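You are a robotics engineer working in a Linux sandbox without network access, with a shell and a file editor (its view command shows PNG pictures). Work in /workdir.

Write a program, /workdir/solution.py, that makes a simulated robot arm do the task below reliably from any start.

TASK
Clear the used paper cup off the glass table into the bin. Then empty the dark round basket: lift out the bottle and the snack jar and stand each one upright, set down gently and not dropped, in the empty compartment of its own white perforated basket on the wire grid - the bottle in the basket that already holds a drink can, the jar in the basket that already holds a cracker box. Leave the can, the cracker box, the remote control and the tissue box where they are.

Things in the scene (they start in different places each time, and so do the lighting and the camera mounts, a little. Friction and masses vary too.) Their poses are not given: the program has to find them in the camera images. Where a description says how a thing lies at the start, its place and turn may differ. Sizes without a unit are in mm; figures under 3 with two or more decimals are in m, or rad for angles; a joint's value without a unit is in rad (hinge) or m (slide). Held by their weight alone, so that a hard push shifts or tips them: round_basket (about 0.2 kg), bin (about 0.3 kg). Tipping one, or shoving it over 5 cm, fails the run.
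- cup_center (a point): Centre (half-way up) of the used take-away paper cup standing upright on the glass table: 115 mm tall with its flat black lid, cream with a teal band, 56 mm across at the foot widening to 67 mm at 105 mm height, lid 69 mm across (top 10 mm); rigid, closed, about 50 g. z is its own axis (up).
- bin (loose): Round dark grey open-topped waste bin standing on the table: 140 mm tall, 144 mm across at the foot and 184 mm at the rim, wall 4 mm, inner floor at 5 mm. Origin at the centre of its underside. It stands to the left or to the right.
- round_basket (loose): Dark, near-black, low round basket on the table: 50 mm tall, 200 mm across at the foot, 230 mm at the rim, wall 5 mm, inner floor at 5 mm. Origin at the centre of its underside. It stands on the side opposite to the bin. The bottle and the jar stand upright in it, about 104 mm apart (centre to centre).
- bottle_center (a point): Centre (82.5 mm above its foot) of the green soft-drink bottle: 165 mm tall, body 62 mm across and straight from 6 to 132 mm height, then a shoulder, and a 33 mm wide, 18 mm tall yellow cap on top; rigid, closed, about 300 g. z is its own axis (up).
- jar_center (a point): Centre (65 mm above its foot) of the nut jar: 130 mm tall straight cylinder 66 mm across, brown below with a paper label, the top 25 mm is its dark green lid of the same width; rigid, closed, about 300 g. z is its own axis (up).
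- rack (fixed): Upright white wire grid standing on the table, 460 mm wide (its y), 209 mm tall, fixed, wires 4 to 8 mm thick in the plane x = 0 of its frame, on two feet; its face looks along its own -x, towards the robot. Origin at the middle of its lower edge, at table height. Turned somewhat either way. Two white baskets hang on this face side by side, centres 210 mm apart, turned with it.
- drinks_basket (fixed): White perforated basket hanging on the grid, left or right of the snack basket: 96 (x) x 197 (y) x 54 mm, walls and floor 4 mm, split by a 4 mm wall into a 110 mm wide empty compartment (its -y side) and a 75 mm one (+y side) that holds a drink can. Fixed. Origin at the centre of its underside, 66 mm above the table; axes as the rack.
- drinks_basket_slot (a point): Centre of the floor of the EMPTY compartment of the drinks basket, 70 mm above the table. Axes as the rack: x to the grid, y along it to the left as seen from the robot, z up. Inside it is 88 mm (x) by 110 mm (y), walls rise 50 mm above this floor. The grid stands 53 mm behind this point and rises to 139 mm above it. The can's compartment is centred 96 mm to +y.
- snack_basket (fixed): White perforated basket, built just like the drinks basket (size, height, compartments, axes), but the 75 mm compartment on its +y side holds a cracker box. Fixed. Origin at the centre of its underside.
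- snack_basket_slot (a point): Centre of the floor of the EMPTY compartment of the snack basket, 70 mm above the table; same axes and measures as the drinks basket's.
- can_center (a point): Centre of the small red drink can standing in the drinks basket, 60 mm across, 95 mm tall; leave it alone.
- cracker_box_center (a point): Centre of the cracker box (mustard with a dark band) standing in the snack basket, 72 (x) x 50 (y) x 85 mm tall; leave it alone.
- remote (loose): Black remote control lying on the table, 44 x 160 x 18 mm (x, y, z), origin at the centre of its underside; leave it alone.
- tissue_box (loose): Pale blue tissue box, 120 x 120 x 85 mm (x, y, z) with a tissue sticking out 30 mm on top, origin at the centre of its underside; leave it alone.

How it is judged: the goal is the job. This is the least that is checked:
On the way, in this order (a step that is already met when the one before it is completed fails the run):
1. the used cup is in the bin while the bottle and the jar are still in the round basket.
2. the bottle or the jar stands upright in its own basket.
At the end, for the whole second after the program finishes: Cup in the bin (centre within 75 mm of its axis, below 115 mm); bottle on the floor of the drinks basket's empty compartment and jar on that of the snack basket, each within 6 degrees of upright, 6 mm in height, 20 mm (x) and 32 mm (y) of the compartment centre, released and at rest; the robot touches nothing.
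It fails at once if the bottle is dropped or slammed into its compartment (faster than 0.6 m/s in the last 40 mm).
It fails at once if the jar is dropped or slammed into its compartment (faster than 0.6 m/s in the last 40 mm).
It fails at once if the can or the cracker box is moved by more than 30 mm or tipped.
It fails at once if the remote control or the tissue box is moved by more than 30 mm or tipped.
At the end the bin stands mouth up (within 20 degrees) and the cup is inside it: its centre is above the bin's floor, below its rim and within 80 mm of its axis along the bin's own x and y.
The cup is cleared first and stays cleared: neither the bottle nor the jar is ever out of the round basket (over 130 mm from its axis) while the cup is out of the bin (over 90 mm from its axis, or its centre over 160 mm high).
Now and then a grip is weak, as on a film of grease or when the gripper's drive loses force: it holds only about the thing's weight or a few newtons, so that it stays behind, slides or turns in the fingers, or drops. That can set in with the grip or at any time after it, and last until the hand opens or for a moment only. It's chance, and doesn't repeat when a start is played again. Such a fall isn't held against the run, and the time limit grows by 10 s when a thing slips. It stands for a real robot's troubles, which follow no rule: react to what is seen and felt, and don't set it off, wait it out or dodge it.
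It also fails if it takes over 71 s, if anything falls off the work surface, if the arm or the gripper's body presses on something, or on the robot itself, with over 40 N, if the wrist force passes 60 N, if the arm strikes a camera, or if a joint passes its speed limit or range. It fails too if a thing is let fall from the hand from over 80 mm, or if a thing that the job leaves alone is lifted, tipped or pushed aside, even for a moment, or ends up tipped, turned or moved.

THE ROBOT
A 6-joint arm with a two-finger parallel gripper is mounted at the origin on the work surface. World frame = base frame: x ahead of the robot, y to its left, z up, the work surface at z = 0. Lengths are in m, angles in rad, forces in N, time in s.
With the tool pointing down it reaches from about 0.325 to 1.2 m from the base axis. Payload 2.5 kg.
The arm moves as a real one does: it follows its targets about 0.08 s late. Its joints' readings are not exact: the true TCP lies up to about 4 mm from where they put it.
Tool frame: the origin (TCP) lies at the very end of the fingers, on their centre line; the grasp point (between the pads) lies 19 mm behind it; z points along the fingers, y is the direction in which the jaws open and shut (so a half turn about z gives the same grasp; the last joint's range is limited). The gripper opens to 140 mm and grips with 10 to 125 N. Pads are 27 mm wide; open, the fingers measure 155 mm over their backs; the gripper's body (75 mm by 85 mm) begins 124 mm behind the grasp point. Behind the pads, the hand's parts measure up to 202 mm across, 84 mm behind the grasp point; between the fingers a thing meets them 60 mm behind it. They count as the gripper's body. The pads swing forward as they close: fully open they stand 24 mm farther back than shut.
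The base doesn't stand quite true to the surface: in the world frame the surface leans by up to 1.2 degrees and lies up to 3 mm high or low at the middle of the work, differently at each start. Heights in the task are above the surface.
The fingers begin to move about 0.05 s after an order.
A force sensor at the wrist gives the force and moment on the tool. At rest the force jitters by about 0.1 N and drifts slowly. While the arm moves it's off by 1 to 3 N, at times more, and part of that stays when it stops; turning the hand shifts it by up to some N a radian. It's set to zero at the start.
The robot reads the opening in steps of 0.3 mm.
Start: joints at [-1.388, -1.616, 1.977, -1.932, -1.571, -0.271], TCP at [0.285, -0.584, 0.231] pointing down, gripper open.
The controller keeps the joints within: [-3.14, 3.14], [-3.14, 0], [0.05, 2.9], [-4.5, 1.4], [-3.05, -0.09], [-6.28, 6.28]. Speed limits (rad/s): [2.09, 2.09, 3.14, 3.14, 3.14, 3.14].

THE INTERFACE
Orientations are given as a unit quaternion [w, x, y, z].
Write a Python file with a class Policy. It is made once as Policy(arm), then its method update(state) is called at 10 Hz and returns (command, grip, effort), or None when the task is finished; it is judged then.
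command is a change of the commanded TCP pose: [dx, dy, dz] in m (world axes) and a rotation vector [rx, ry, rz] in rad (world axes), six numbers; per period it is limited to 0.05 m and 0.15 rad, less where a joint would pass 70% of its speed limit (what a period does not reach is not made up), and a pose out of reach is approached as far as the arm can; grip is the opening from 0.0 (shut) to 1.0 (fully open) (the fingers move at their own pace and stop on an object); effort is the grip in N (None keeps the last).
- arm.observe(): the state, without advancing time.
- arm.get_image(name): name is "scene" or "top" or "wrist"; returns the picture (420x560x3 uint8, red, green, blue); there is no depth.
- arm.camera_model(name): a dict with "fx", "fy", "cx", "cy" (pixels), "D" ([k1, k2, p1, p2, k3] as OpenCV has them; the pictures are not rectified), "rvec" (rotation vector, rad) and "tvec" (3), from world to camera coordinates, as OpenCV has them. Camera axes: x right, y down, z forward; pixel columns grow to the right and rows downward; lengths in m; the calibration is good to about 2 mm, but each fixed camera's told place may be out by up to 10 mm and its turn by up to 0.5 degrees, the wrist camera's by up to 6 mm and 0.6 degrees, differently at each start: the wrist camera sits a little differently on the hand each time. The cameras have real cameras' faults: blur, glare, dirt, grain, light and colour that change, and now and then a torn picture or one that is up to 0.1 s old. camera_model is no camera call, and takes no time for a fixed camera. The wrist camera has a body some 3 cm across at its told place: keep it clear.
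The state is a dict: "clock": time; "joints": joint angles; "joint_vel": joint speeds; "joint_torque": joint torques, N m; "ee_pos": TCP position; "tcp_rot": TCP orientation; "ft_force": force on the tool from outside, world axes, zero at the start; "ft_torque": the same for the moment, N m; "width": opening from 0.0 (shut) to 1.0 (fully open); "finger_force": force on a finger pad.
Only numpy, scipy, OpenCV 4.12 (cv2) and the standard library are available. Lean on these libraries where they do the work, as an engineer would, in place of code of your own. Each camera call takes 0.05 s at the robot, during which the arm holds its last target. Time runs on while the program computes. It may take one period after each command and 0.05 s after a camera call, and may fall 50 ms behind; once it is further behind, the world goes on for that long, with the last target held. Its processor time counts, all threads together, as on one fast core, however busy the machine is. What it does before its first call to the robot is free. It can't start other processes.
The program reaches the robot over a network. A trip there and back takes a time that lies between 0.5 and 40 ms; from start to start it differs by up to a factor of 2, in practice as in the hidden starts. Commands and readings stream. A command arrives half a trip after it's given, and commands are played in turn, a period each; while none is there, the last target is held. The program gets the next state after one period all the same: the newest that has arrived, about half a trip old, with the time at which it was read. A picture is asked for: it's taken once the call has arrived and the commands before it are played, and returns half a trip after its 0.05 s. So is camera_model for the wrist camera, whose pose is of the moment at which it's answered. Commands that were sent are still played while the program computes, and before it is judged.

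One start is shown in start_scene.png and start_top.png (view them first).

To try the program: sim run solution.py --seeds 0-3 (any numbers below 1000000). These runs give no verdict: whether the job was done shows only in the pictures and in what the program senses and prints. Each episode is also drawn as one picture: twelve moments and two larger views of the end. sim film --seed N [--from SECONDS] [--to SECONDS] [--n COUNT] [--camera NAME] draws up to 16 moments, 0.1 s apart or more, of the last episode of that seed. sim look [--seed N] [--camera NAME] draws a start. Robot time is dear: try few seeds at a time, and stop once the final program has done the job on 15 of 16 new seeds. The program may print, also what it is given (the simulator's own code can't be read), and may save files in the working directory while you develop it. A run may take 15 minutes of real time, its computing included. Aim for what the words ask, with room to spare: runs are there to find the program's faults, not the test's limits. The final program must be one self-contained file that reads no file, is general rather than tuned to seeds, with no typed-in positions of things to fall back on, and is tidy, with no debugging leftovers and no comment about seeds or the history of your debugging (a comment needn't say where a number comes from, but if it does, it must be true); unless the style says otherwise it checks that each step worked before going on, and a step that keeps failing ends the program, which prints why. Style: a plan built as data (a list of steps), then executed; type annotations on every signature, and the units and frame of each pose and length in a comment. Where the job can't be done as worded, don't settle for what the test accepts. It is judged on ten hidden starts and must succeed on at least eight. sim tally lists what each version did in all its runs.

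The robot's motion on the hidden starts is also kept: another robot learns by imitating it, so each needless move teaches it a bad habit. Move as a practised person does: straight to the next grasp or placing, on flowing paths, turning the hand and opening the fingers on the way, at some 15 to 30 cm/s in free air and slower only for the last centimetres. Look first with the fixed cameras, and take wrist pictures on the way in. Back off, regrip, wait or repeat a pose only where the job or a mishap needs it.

View /workdir/start_scene.png

View /workdir/start_top.png

```bash
cd /workdir; ls -la; sim --help; sim run --help; sim film --help; sim look --help; nproc; python3 -V; python3 -c "import cv2,scipy,numpy;print(cv2.__version__,scipy.__version__,numpy.__version__)"; pip list 2>/dev/null
```

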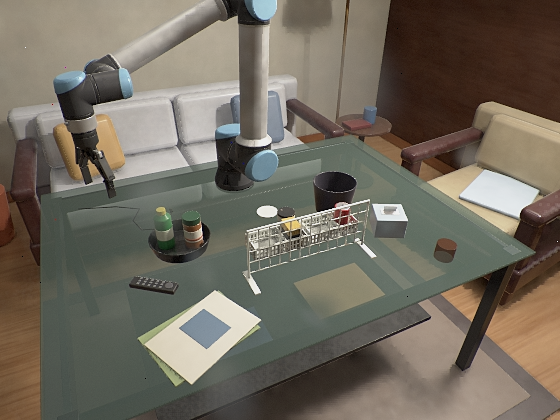

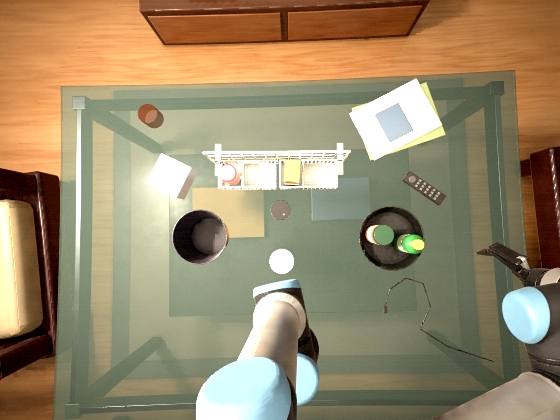

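```text
total 652
drwxr-xr-x  3 agent agent   4096 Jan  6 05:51 .
drwxr-xr-x 23 root  root    4096 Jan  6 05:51 ..
drwxr-xr-x  2 agent agent   4096 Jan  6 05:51 pics
-rw-r--r--  1 agent agent 331853 Jan  1  1970 start_scene.png
-rw-r--r--  1 agent agent 315702 Jan  1  1970 start_top.png
usage: sim [-h] {run,look,film,tally} ...

positional arguments:
  {run,look,film,tally}

options:
  -h, --help            show this help message and exit
usage: sim run [-h] [--seeds SEEDS] [--film] program

positional arguments:
  program

options:
  -h, --help     show this help message and exit
  --seeds SEEDS
  --film
usage: sim film [-h] [--seed SEED] [--from START] [--to STOP] [--n N]
                [--camera CAMERA]

options:
  -h, --help       show this help message and exit
  --seed SEED
  --from START
  --to STOP
  --n N
  --camera CAMERA
usage: sim look [-h] [--seed SEED] [--camera CAMERA]

options:
  -h, --help       show this help message and exit
  --seed SEED
  --camera CAMERA
4
Python 3.13.15
4.12.0 1.16.1 2.3.5
```

```bash
cd /workdir; time sim look --seed 1; sim look --seed 1 --camera wrist; sim look --seed 2 --camera top; ls -la pics; sim tally
```

```text
picture: /workdir/pics/look_1.png
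picture: /workdir/pics/look_2.png
picture: /workdir/pics/look_3.png
total 1136
drwxr-xr-x 2 agent agent   4096 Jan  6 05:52 .
drwxr-xr-x 3 agent agent   4096 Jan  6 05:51 ..
-rw-r--r-- 1 agent agent 327572 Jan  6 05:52 look_1.png
-rw-r--r-- 1 agent agent 304429 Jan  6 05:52 look_2.png
-rw-r--r-- 1 agent agent 519155 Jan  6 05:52 look_3.png
no runs yet

real	0m6.841s
user	0m0.059s
sys	0m0.019s
```

View /workdir/pics/look_1.png

View /workdir/pics/look_2.png

View /workdir/pics/look_3.png

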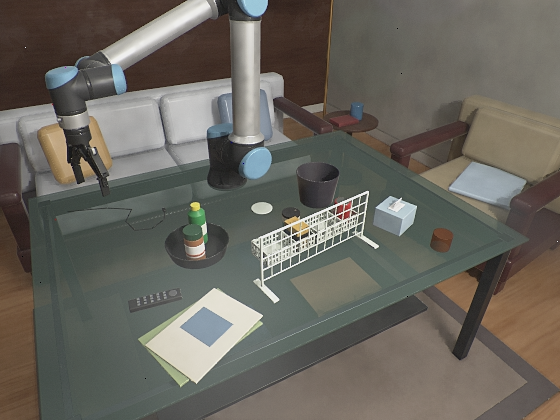

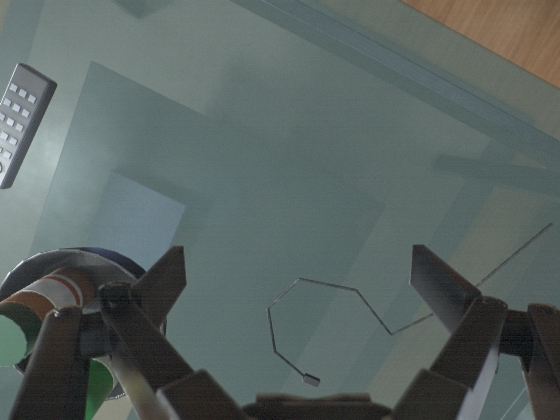

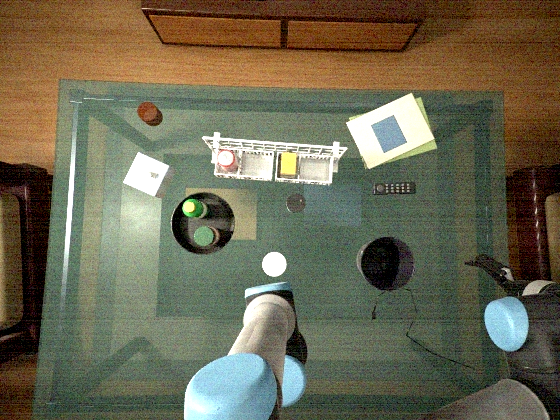

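```bash
cd /workdir; mkdir -p data dev; cat > dev/capture.py <<'E'
import pickle, time, glob, os, numpy as np
class Policy:
    def __init__(self, arm):
        self.arm=arm
    def update(self, s):
        d={'state':s}
        for n in ('top','scene','wrist'):
            d[n]=[self.arm.get_image(n) for _ in range(3 if n!='wrist' else 1)]
            d[n+'_model']=self.arm.camera_model(n)
        print(self.arm.observe()); print({k:v for k,v in d.items() if k.endswith('model')}); print(os.getcwd())
        pickle.dump(d,open('data/cap_%d.pkl'%time.time_ns(),'wb'))
        return None
E
time sim run dev/capture.py --seeds 0-1; ls data pics
```

```text
seed 0: ran (1.68 s)
  peaks (forces smoothed over 0.04 s; joint_speed as a share of its limit): {'wrist_N': 0.03, 'joint_speed': 0.0}
  printed:
    {'clock': 0.3833, 'joints': array([-1.38799074, -1.61628392,  1.97739726, -1.93191855, -1.57079444,
           -0.27100332]), 'joint_vel': array([-1.41476724e-04,  5.96758279e-05, -4.73831130e-04,  1.09868225e-03,
           -4.18137910e-04, -9.91823509e-05]), 'joint_torque': array([-4.13969829e-01, -3.92484278e+01, -4.48382992e+01, -4.27103379e+00,
           -5.26206337e-03, -3.09260231e-03]), 'ee_pos': array([ 0.28495624, -0.58423457,  0.23120756]), 'tcp_rot': array([ 2.64125605e-06,  8.48054268e-01, -5.29909387e-01,  3.69798655e-06]), 'ft_force': array([ 0.01520519, -0.05158985, -0.06632467]), 'ft_torque': array([-0.01451166, -0.0087989 , -0.01336016]), 'finger_force': 0.0, 'width': 1.0003142857142857}
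    {'top_model': {'fx': 330.4875, 'fy': 330.4875, 'cx': 285.8, 'cy': 208.625, 'D': array([0.0532, 0.    , 0.    , 0.    , 0.    ]), 'rvec': array([ 2.16740736, -2.19038614,  0.07201172]), 'tvec': array([-0.00449264,  0.52316766,  1.20014357])}, 'scene_model': {'fx': 405.2241666666667, 'fy': 405.0491666666667, 'cx': 279.6808333333333, 'cy': 214.36499999999998, 'D': array([-7.390e-03, -5.318e-02, -5.800e-04,  2.000e-05,  3.621e-02]), 'rvec': array([ 1.91038347,  1.16294931, -0.59376673]), 'tvec': array([-0.24167473, -0.16962366,  1.95348706])}, 'wrist_model': {'fx': 343.595, 'fy': 343.1575, 'cx': 286.42125000000004, 'cy': 212.9825, 'D': array([-5.493e-02,  6.111e-02, -2.000e-05,  1.050e-03, -2.057e-02]), 'rvec': array([-0.69042067,  2.98963461,  0.35482515]), 'tvec': array([0.0109544 , 0.60143593, 0.61366851])}}
    /workdir
seed 1: ran (1.69 s)
  peaks (forces smoothed over 0.04 s; joint_speed as a share of its limit): {'wrist_N': 0.03, 'joint_speed': 0.0}
  printed:
    {'clock': 0.3917, 'joints': array([-1.38802278, -1.61629277,  1.97738687, -1.93191257, -1.57078999,
           -0.2710072 ]), 'joint_vel': array([-6.06052267e-05,  1.26774536e-04, -4.52338717e-04, -8.66018866e-04,
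           -3.12216014e-04,  1.76040356e-04]), 'joint_torque': array([ 6.07763523e-01, -3.99503577e+01, -4.46691687e+01, -4.24981353e+00,
            4.10051668e-02, -2.77938941e-03]), 'ee_pos': array([ 0.28493969, -0.5842466 ,  0.23121919]), 'tcp_rot': array([ 6.03090483e-06,  8.48046809e-01, -5.29921324e-01,  9.81567569e-06]), 'ft_force': array([-0.01817848, -0.03603184, -0.03842499]), 'ft_torque': array([-0.0039853 , -0.01059116,  0.00140446]), 'finger_force': 0.0, 'width': 1.0003142857142857}
    {'top_model': {'fx': 330.4875, 'fy': 330.4875, 'cx': 285.8, 'cy': 208.625, 'D': array([0.0532, 0.    , 0.    , 0.    , 0.    ]), 'rvec': array([ 2.1627609 , -2.20687347,  0.07216407]), 'tvec': array([0.01997667, 0.51454117, 1.21992448])}, 'scene_model': {'fx': 405.2241666666667, 'fy': 405.0491666666667, 'cx': 279.6808333333333, 'cy': 214.36499999999998, 'D': array([-7.390e-03, -5.318e-02, -5.800e-04,  2.000e-05,  3.621e-02]), 'rvec': array([ 1.9007521 ,  1.12929229, -0.6129256 ]), 'tvec': array([-0.25445305, -0.16963748,  1.94362087])}, 'wrist_model': {'fx': 343.595, 'fy': 343.1575, 'cx': 286.42125000000004, 'cy': 212.9825, 'D': array([-5.493e-02,  6.111e-02, -2.000e-05,  1.050e-03, -2.057e-02]), 'rvec': array([-0.69042036,  2.98963465,  0.35482488]), 'tvec': array([0.01094949, 0.60143557, 0.61366841])}}
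    /workdir
2 run
data:
cap_1799214764421429275.pkl
cap_1799214765783685634.pkl

pics:
look_1.png
look_2.png
look_3.png

real	0m13.397s
user	0m0.071s
sys	0m0.025s
```

```bash
cd /workdir; sed -i '/print(/d' dev/capture.py; sim run dev/capture.py --seeds 2-19 | grep -c ran; cat > dev/mont.py <<'E'
import pickle,glob,cv2,numpy as np
F=sorted(glob.glob('data/cap_*.pkl'))
D=[pickle.load(open(f,'rb')) for f in F]
for i,f in enumerate(F):
    import os; os.rename(f,'data/s%02d.pkl'%i)
for k in range(2):
  ims=[cv2.resize(d['top'][0][90:330,100:480],None,fx=1.3,fy=1.3) for d in D[k*10:k*10+10]]; ims+=[ims[0]*0]*2
  cv2.imwrite(f'pics/m_top{k}.png',np.vstack([np.hstack(ims[i*3:i*3+3]) for i in range(4)])[...,::-1])
  ims=[cv2.resize(d['scene'][0][120:320,110:440],None,fx=1.5,fy=1.5) for d in D[k*10:k*10+10]]; ims+=[ims[0]*0]*2
  cv2.imwrite(f'pics/m_sc{k}.png',np.vstack([np.hstack(ims[i*3:i*3+3]) for i in range(4)])[...,::-1])
for d in D[:3]:
  for n in('top','scene','wrist'):
    m=d[n+'_model'];R=cv2.Rodrigues(m['rvec'])[0];print(n,-R.T@m['tvec'],R[2])
E
python3 dev/mont.py
```

```text
18
top [0.42955435 0.00685242 1.25251888] [ 0.06890656  0.00220764 -0.99762068]
scene [ 1.6347891  -0.60265954  0.91403031] [-0.73675567  0.4023757  -0.54340121]
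wrist [ 0.32910914 -0.64984236  0.45587897] [-0.10242377  0.21042072 -0.97223068]
top [ 0.43169529 -0.02036073  1.23583728] [ 0.07493144  0.00848644 -0.99715258]
scene [ 1.61533217 -0.5942615   0.96997206] [-0.72523129  0.3916606  -0.5662522 ]
wrist [ 0.32911383 -0.64984057  0.45587887] [-0.10242377  0.21042088 -0.97223064]
top [0.41931649 0.0030304  1.2602079 ] [ 0.08607161 -0.00982994 -0.99624046]
scene [ 1.62965082 -0.58728062  0.95133199] [-0.7297088   0.38087304 -0.56785632]
wrist [ 0.329104   -0.64984715  0.45587951] [-0.10242377  0.21042091 -0.97223064]
```

View /workdir/pics/m_top0.png

View /workdir/pics/m_top1.png

View /workdir/pics/m_sc0.png

View /workdir/pics/m_sc1.png

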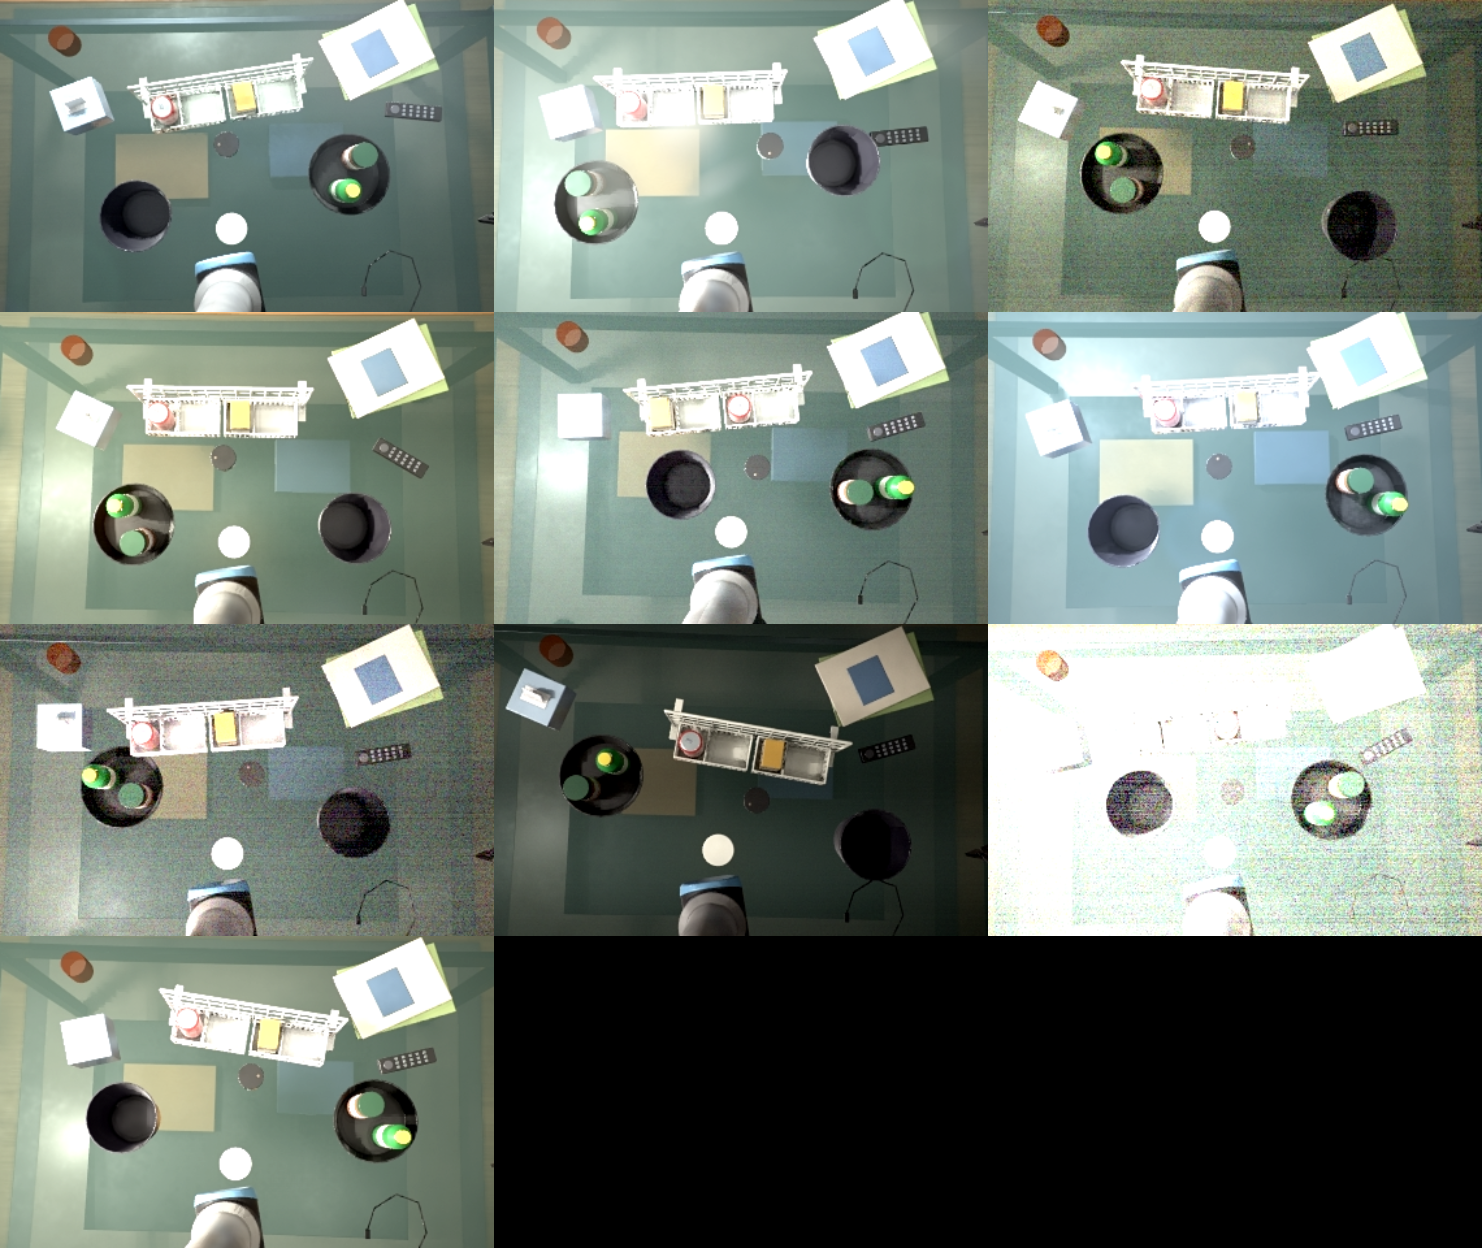

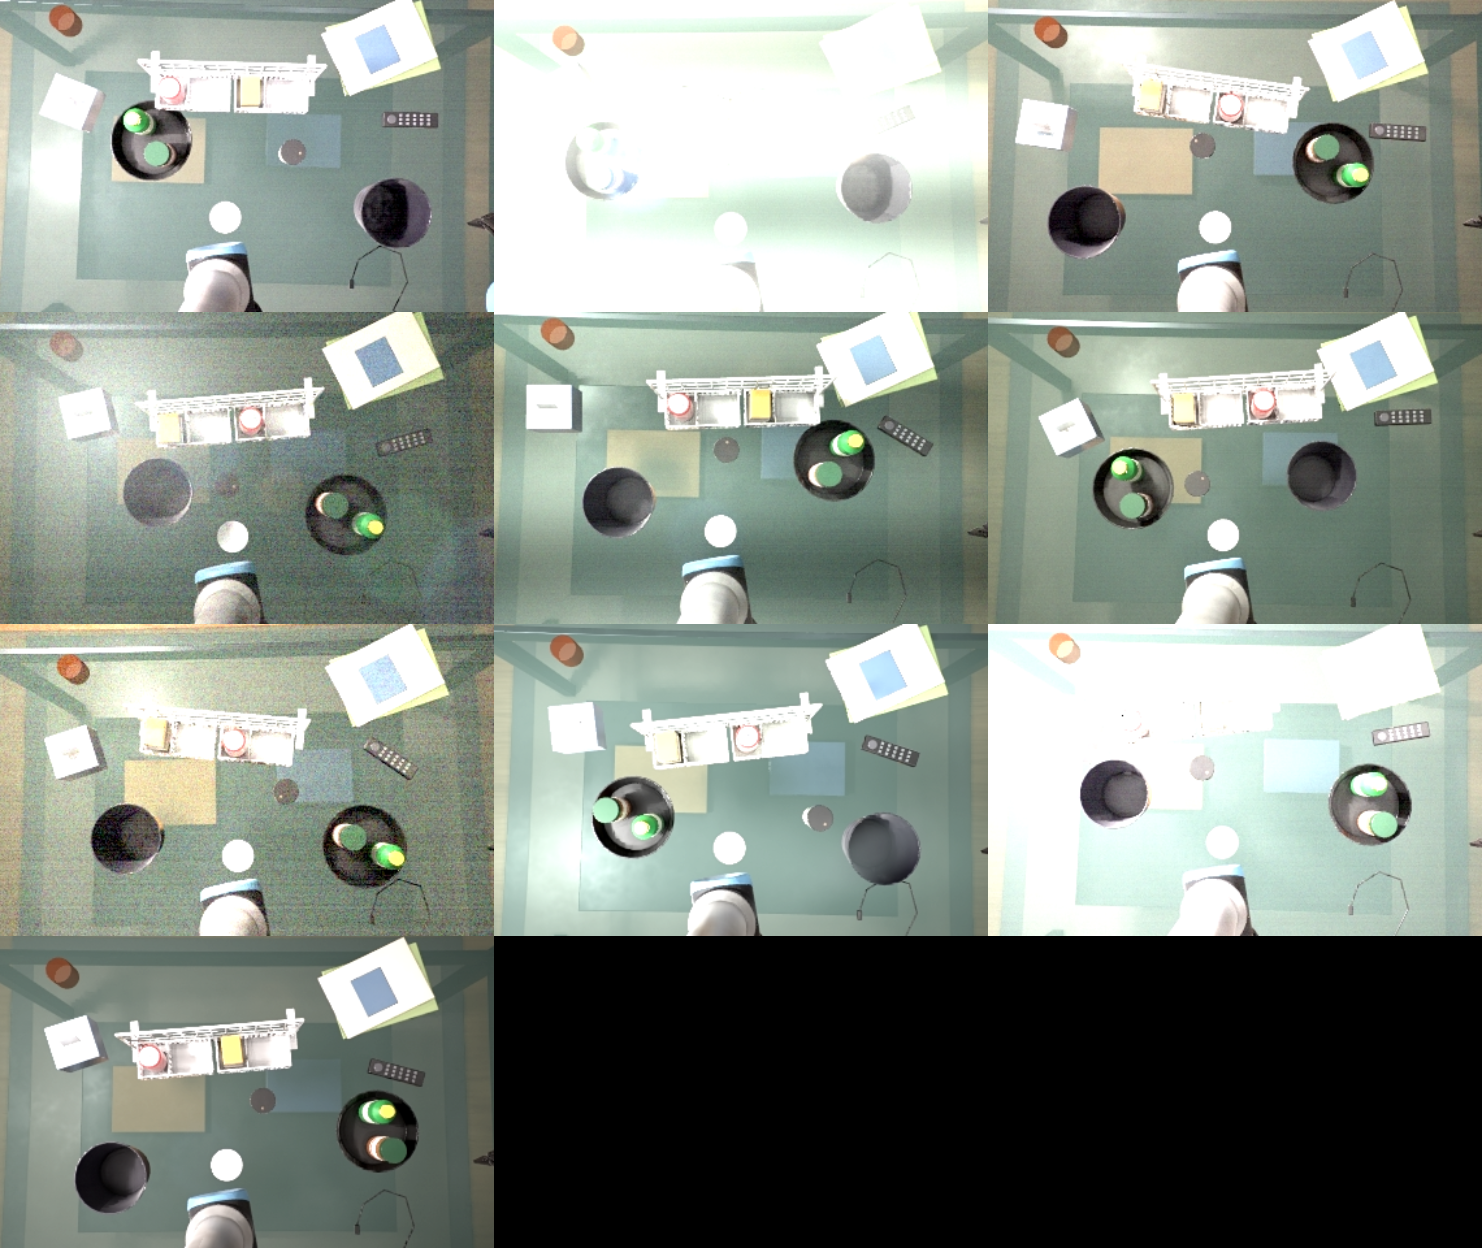

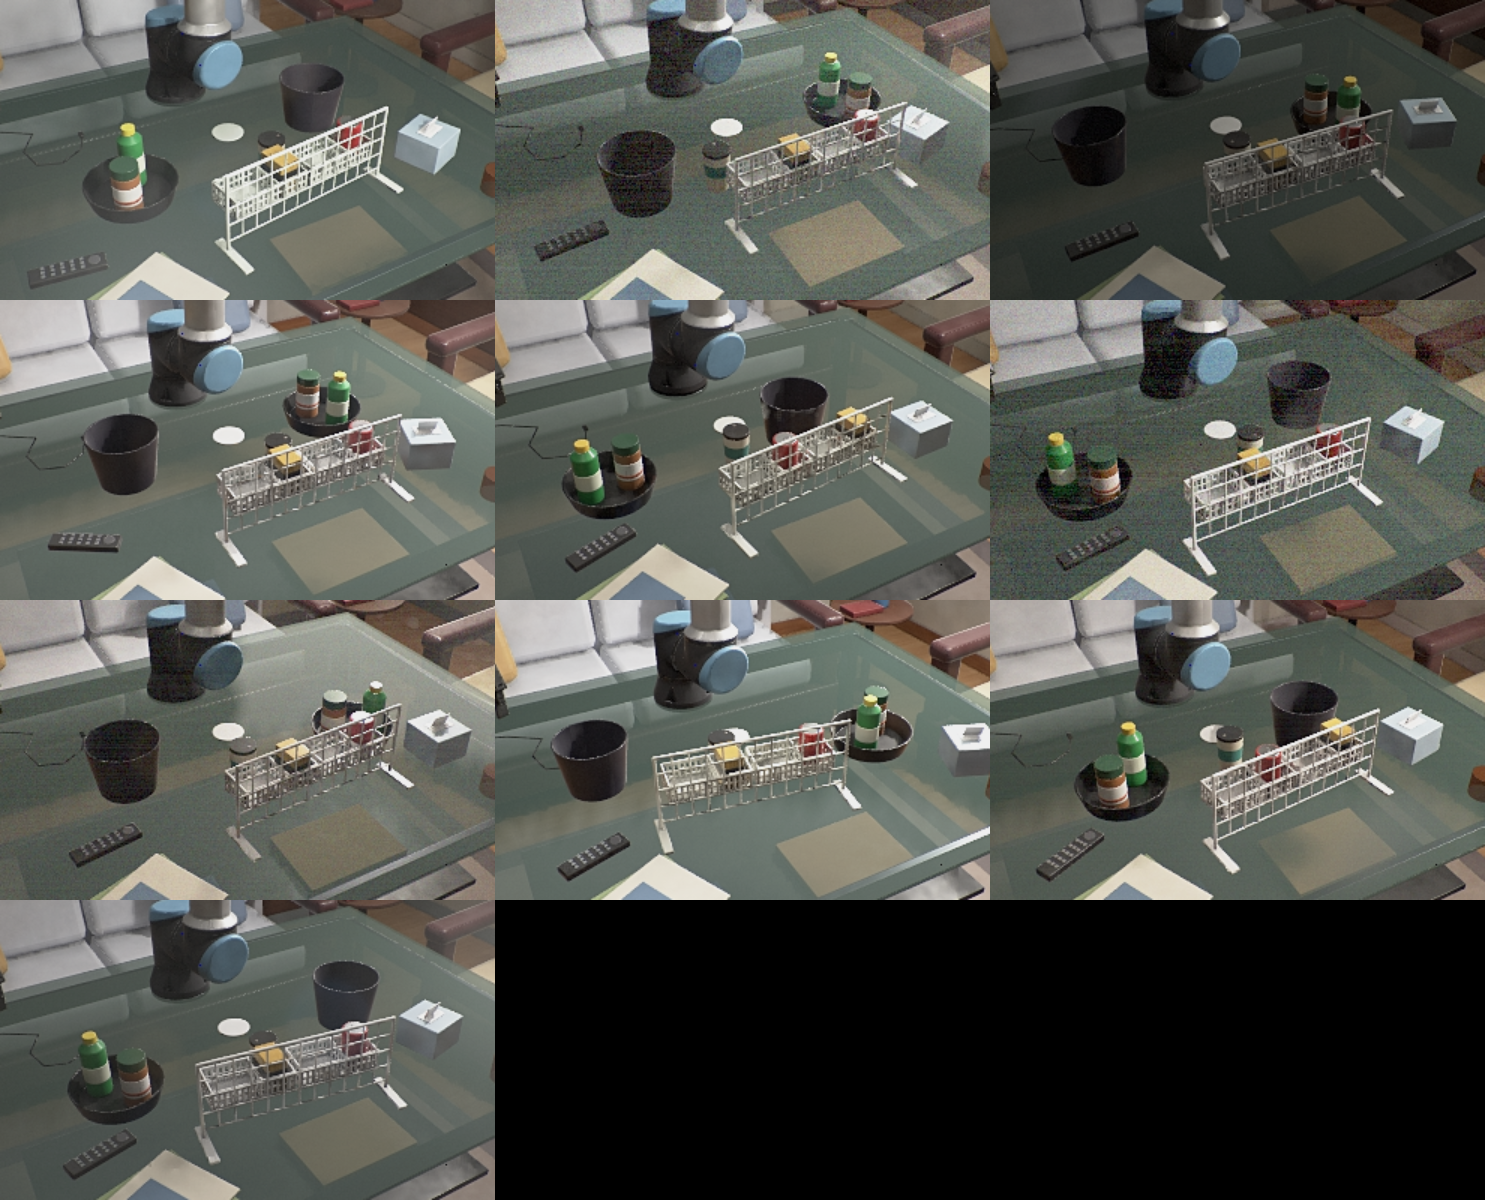

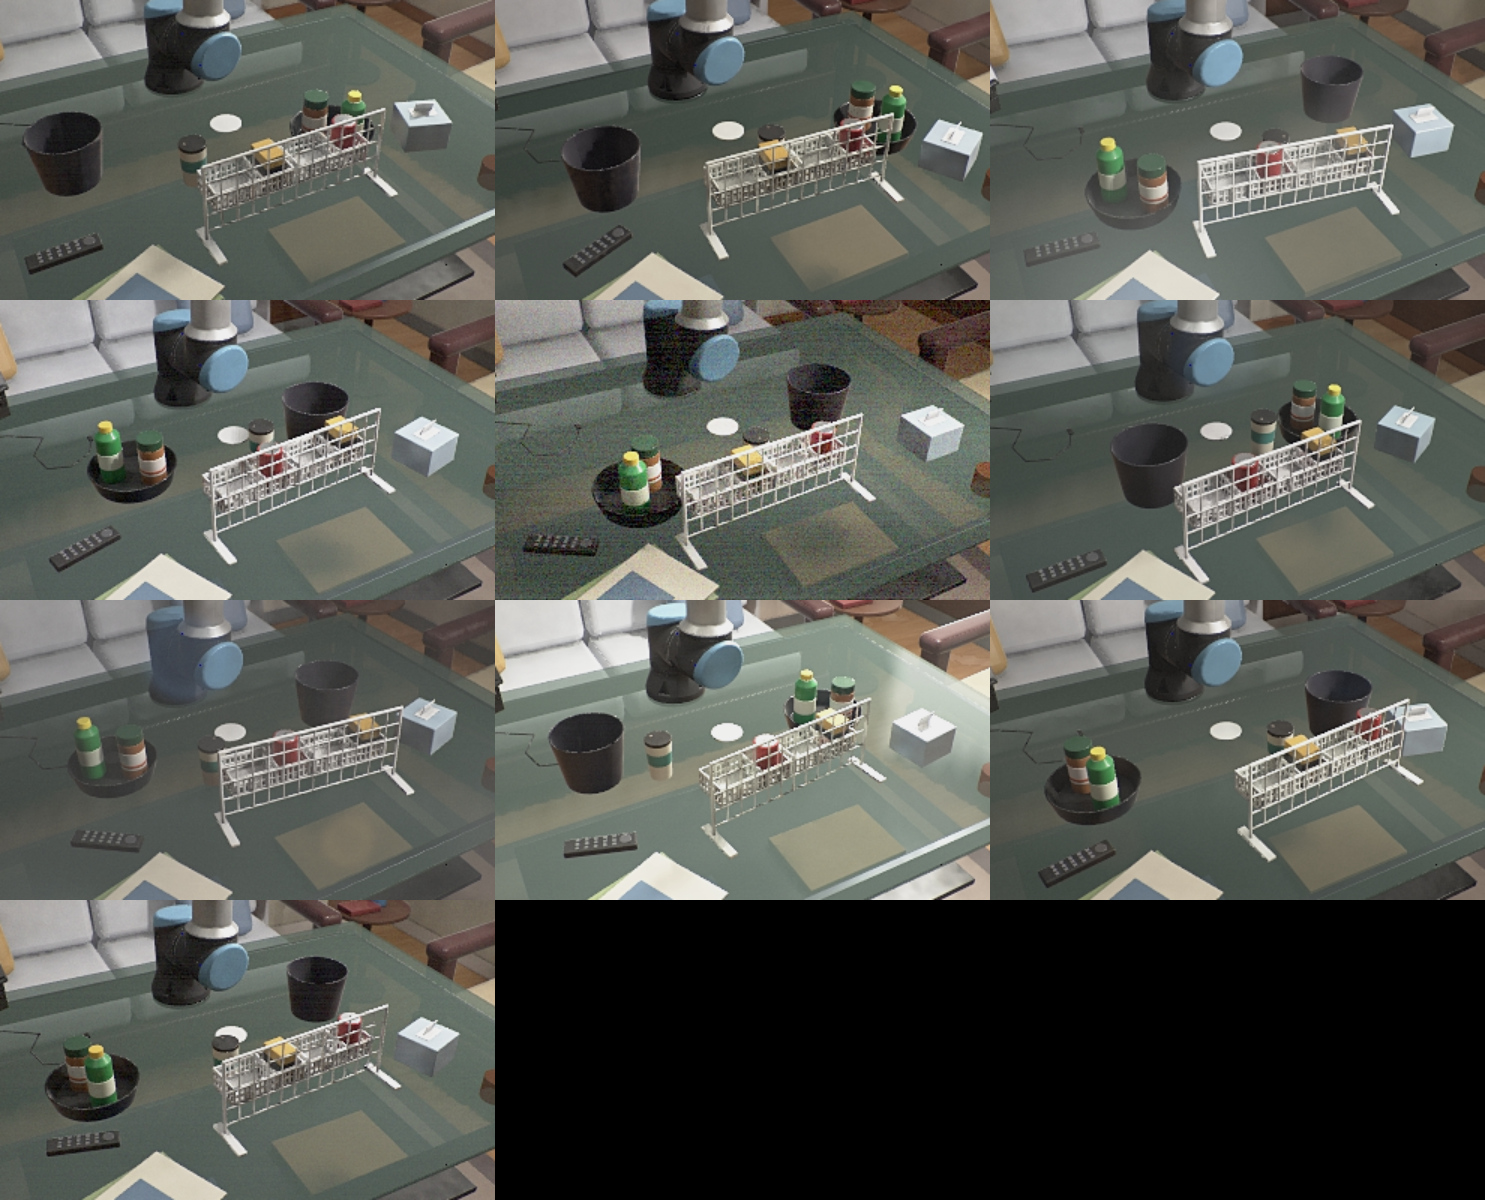

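```bash
cd /workdir; cat > dev/m2.py <<'E'
import pickle,glob,cv2,numpy as np
D=[pickle.load(open(f,'rb')) for f in sorted(glob.glob('data/s??.pkl'))]
ims=[cv2.resize(d['wrist'][0],None,fx=.6,fy=.6) for d in D]
cv2.imwrite('pics/a.png',np.vstack([np.hstack(ims[i*4:i*4+4]) for i in range(5)])[...,::-1])
rows=[]
for i in (8,11,18,13):
    d=D[i]; m=np.mean(d['top'],0)
    g=(255*(m/255)**4).astype(np.uint8)
    rows.append(np.hstack([cv2.resize(x[90:330,100:480],None,fx=1.3,fy=1.3) for x in (d['top'][0],d['top'][2],g if i!=13 else m.astype(np.uint8))]))
cv2.imwrite('pics/b.png',np.vstack(rows)[...,::-1])
for d in D: print([round(x.mean(),1) for x in d['top']],[round(x.mean(),1) for x in d['scene']])
from scipy.spatial.transform import Rotation as Ro
d=D[0];s=d['state'];Rt=Ro.from_quat(s['tcp_rot'],scalar_first=True).as_matrix()
m=d['wrist_model'];R=cv2.Rodrigues(m['rvec'])[0]
print(Rt,Rt.T@(-R.T@m['tvec']-s['ee_pos']),Rt.T@R.T)
E
python3 dev/m2.py
```

View /workdir/pics/a.png

View /workdir/pics/b.png

```text
[np.float64(104.4), np.float64(104.5), np.float64(104.6)] [np.float64(100.6), np.float64(100.6), np.float64(100.3)]
[np.float64(143.2), np.float64(143.2), np.float64(143.2)] [np.float64(102.9), np.float64(102.7), np.float64(103.9)]
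[np.float64(98.2), np.float64(98.0), np.float64(97.8)] [np.float64(60.1), np.float64(59.4), np.float64(60.1)]
[np.float64(127.9), np.float64(126.8), np.float64(129.0)] [np.float64(112.3), np.float64(112.3), np.float64(112.9)]
[np.float64(124.8), np.float64(124.5), np.float64(124.9)] [np.float64(104.8), np.float64(105.1), np.float64(104.7)]
[np.float64(157.2), np.float64(157.2), np.float64(157.2)] [np.float64(102.0), np.float64(101.4), np.float64(101.8)]
[np.float64(102.7), np.float64(103.6), np.float64(102.5)] [np.float64(97.2), np.float64(97.4), np.float64(97.3)]
[np.float64(42.0), np.float64(41.1), np.float64(41.7)] [np.float64(121.7), np.float64(121.7), np.float64(121.7)]
[np.float64(206.8), np.float64(207.1), np.float64(207.4)] [np.float64(106.6), np.float64(106.5), np.float64(106.5)]
[np.float64(121.4), np.float64(121.9), np.float64(121.3)] [np.float64(88.1), np.float64(88.0), np.float64(88.2)]
[np.float64(145.8), np.float64(145.9), np.float64(145.7)] [np.float64(99.2), np.float64(99.1), np.float64(99.2)]
[np.float64(232.9), np.float64(239.5), np.float64(231.7)] [np.float64(97.0), np.float64(97.0), np.float64(97.0)]
[np.float64(137.8), np.float64(137.8), np.float64(137.9)] [np.float64(103.3), np.float64(103.3), np.float64(103.4)]
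[np.float64(116.1), np.float64(116.4), np.float64(115.4)] [np.float64(101.2), np.float64(101.2), np.float64(101.2)]
[np.float64(131.3), np.float64(132.4), np.float64(134.6)] [np.float64(102.5), np.float64(101.9), np.float64(101.2)]
[np.float64(123.3), np.float64(123.4), np.float64(123.5)] [np.float64(94.5), np.float64(94.5), np.float64(94.7)]
[np.float64(143.3), np.float64(142.8), np.float64(142.7)] [np.float64(104.1), np.float64(103.9), np.float64(104.1)]
[np.float64(144.8), np.float64(148.7), np.float64(145.7)] [np.float64(129.6), np.float64(129.3), np.float64(129.7)]
[np.float64(201.8), np.float64(201.8), np.float64(202.2)] [np.float64(95.0), np.float64(95.0), np.float64(94.3)]
[np.float64(103.5), np.float64(103.5), np.float64(103.5)] [np.float64(103.8), np.float64(103.9), np.float64(103.8)]
[[ 4.38376632e-01 -8.98791371e-01  9.43147713e-07]
 [-8.98791371e-01 -4.38376632e-01 -4.17883079e-06]
 [ 4.16935097e-06  9.84208741e-07 -1.00000000e+00]] [ 0.07833071 -0.01092637 -0.22466976] [[ 1.00941034e-04 -9.72229716e-01 -2.34028564e-01]
 [ 9.99999971e-01  1.48809148e-04 -1.86881650e-04]
 [ 2.16517485e-04 -2.34028539e-01  9.72229703e-01]]
```

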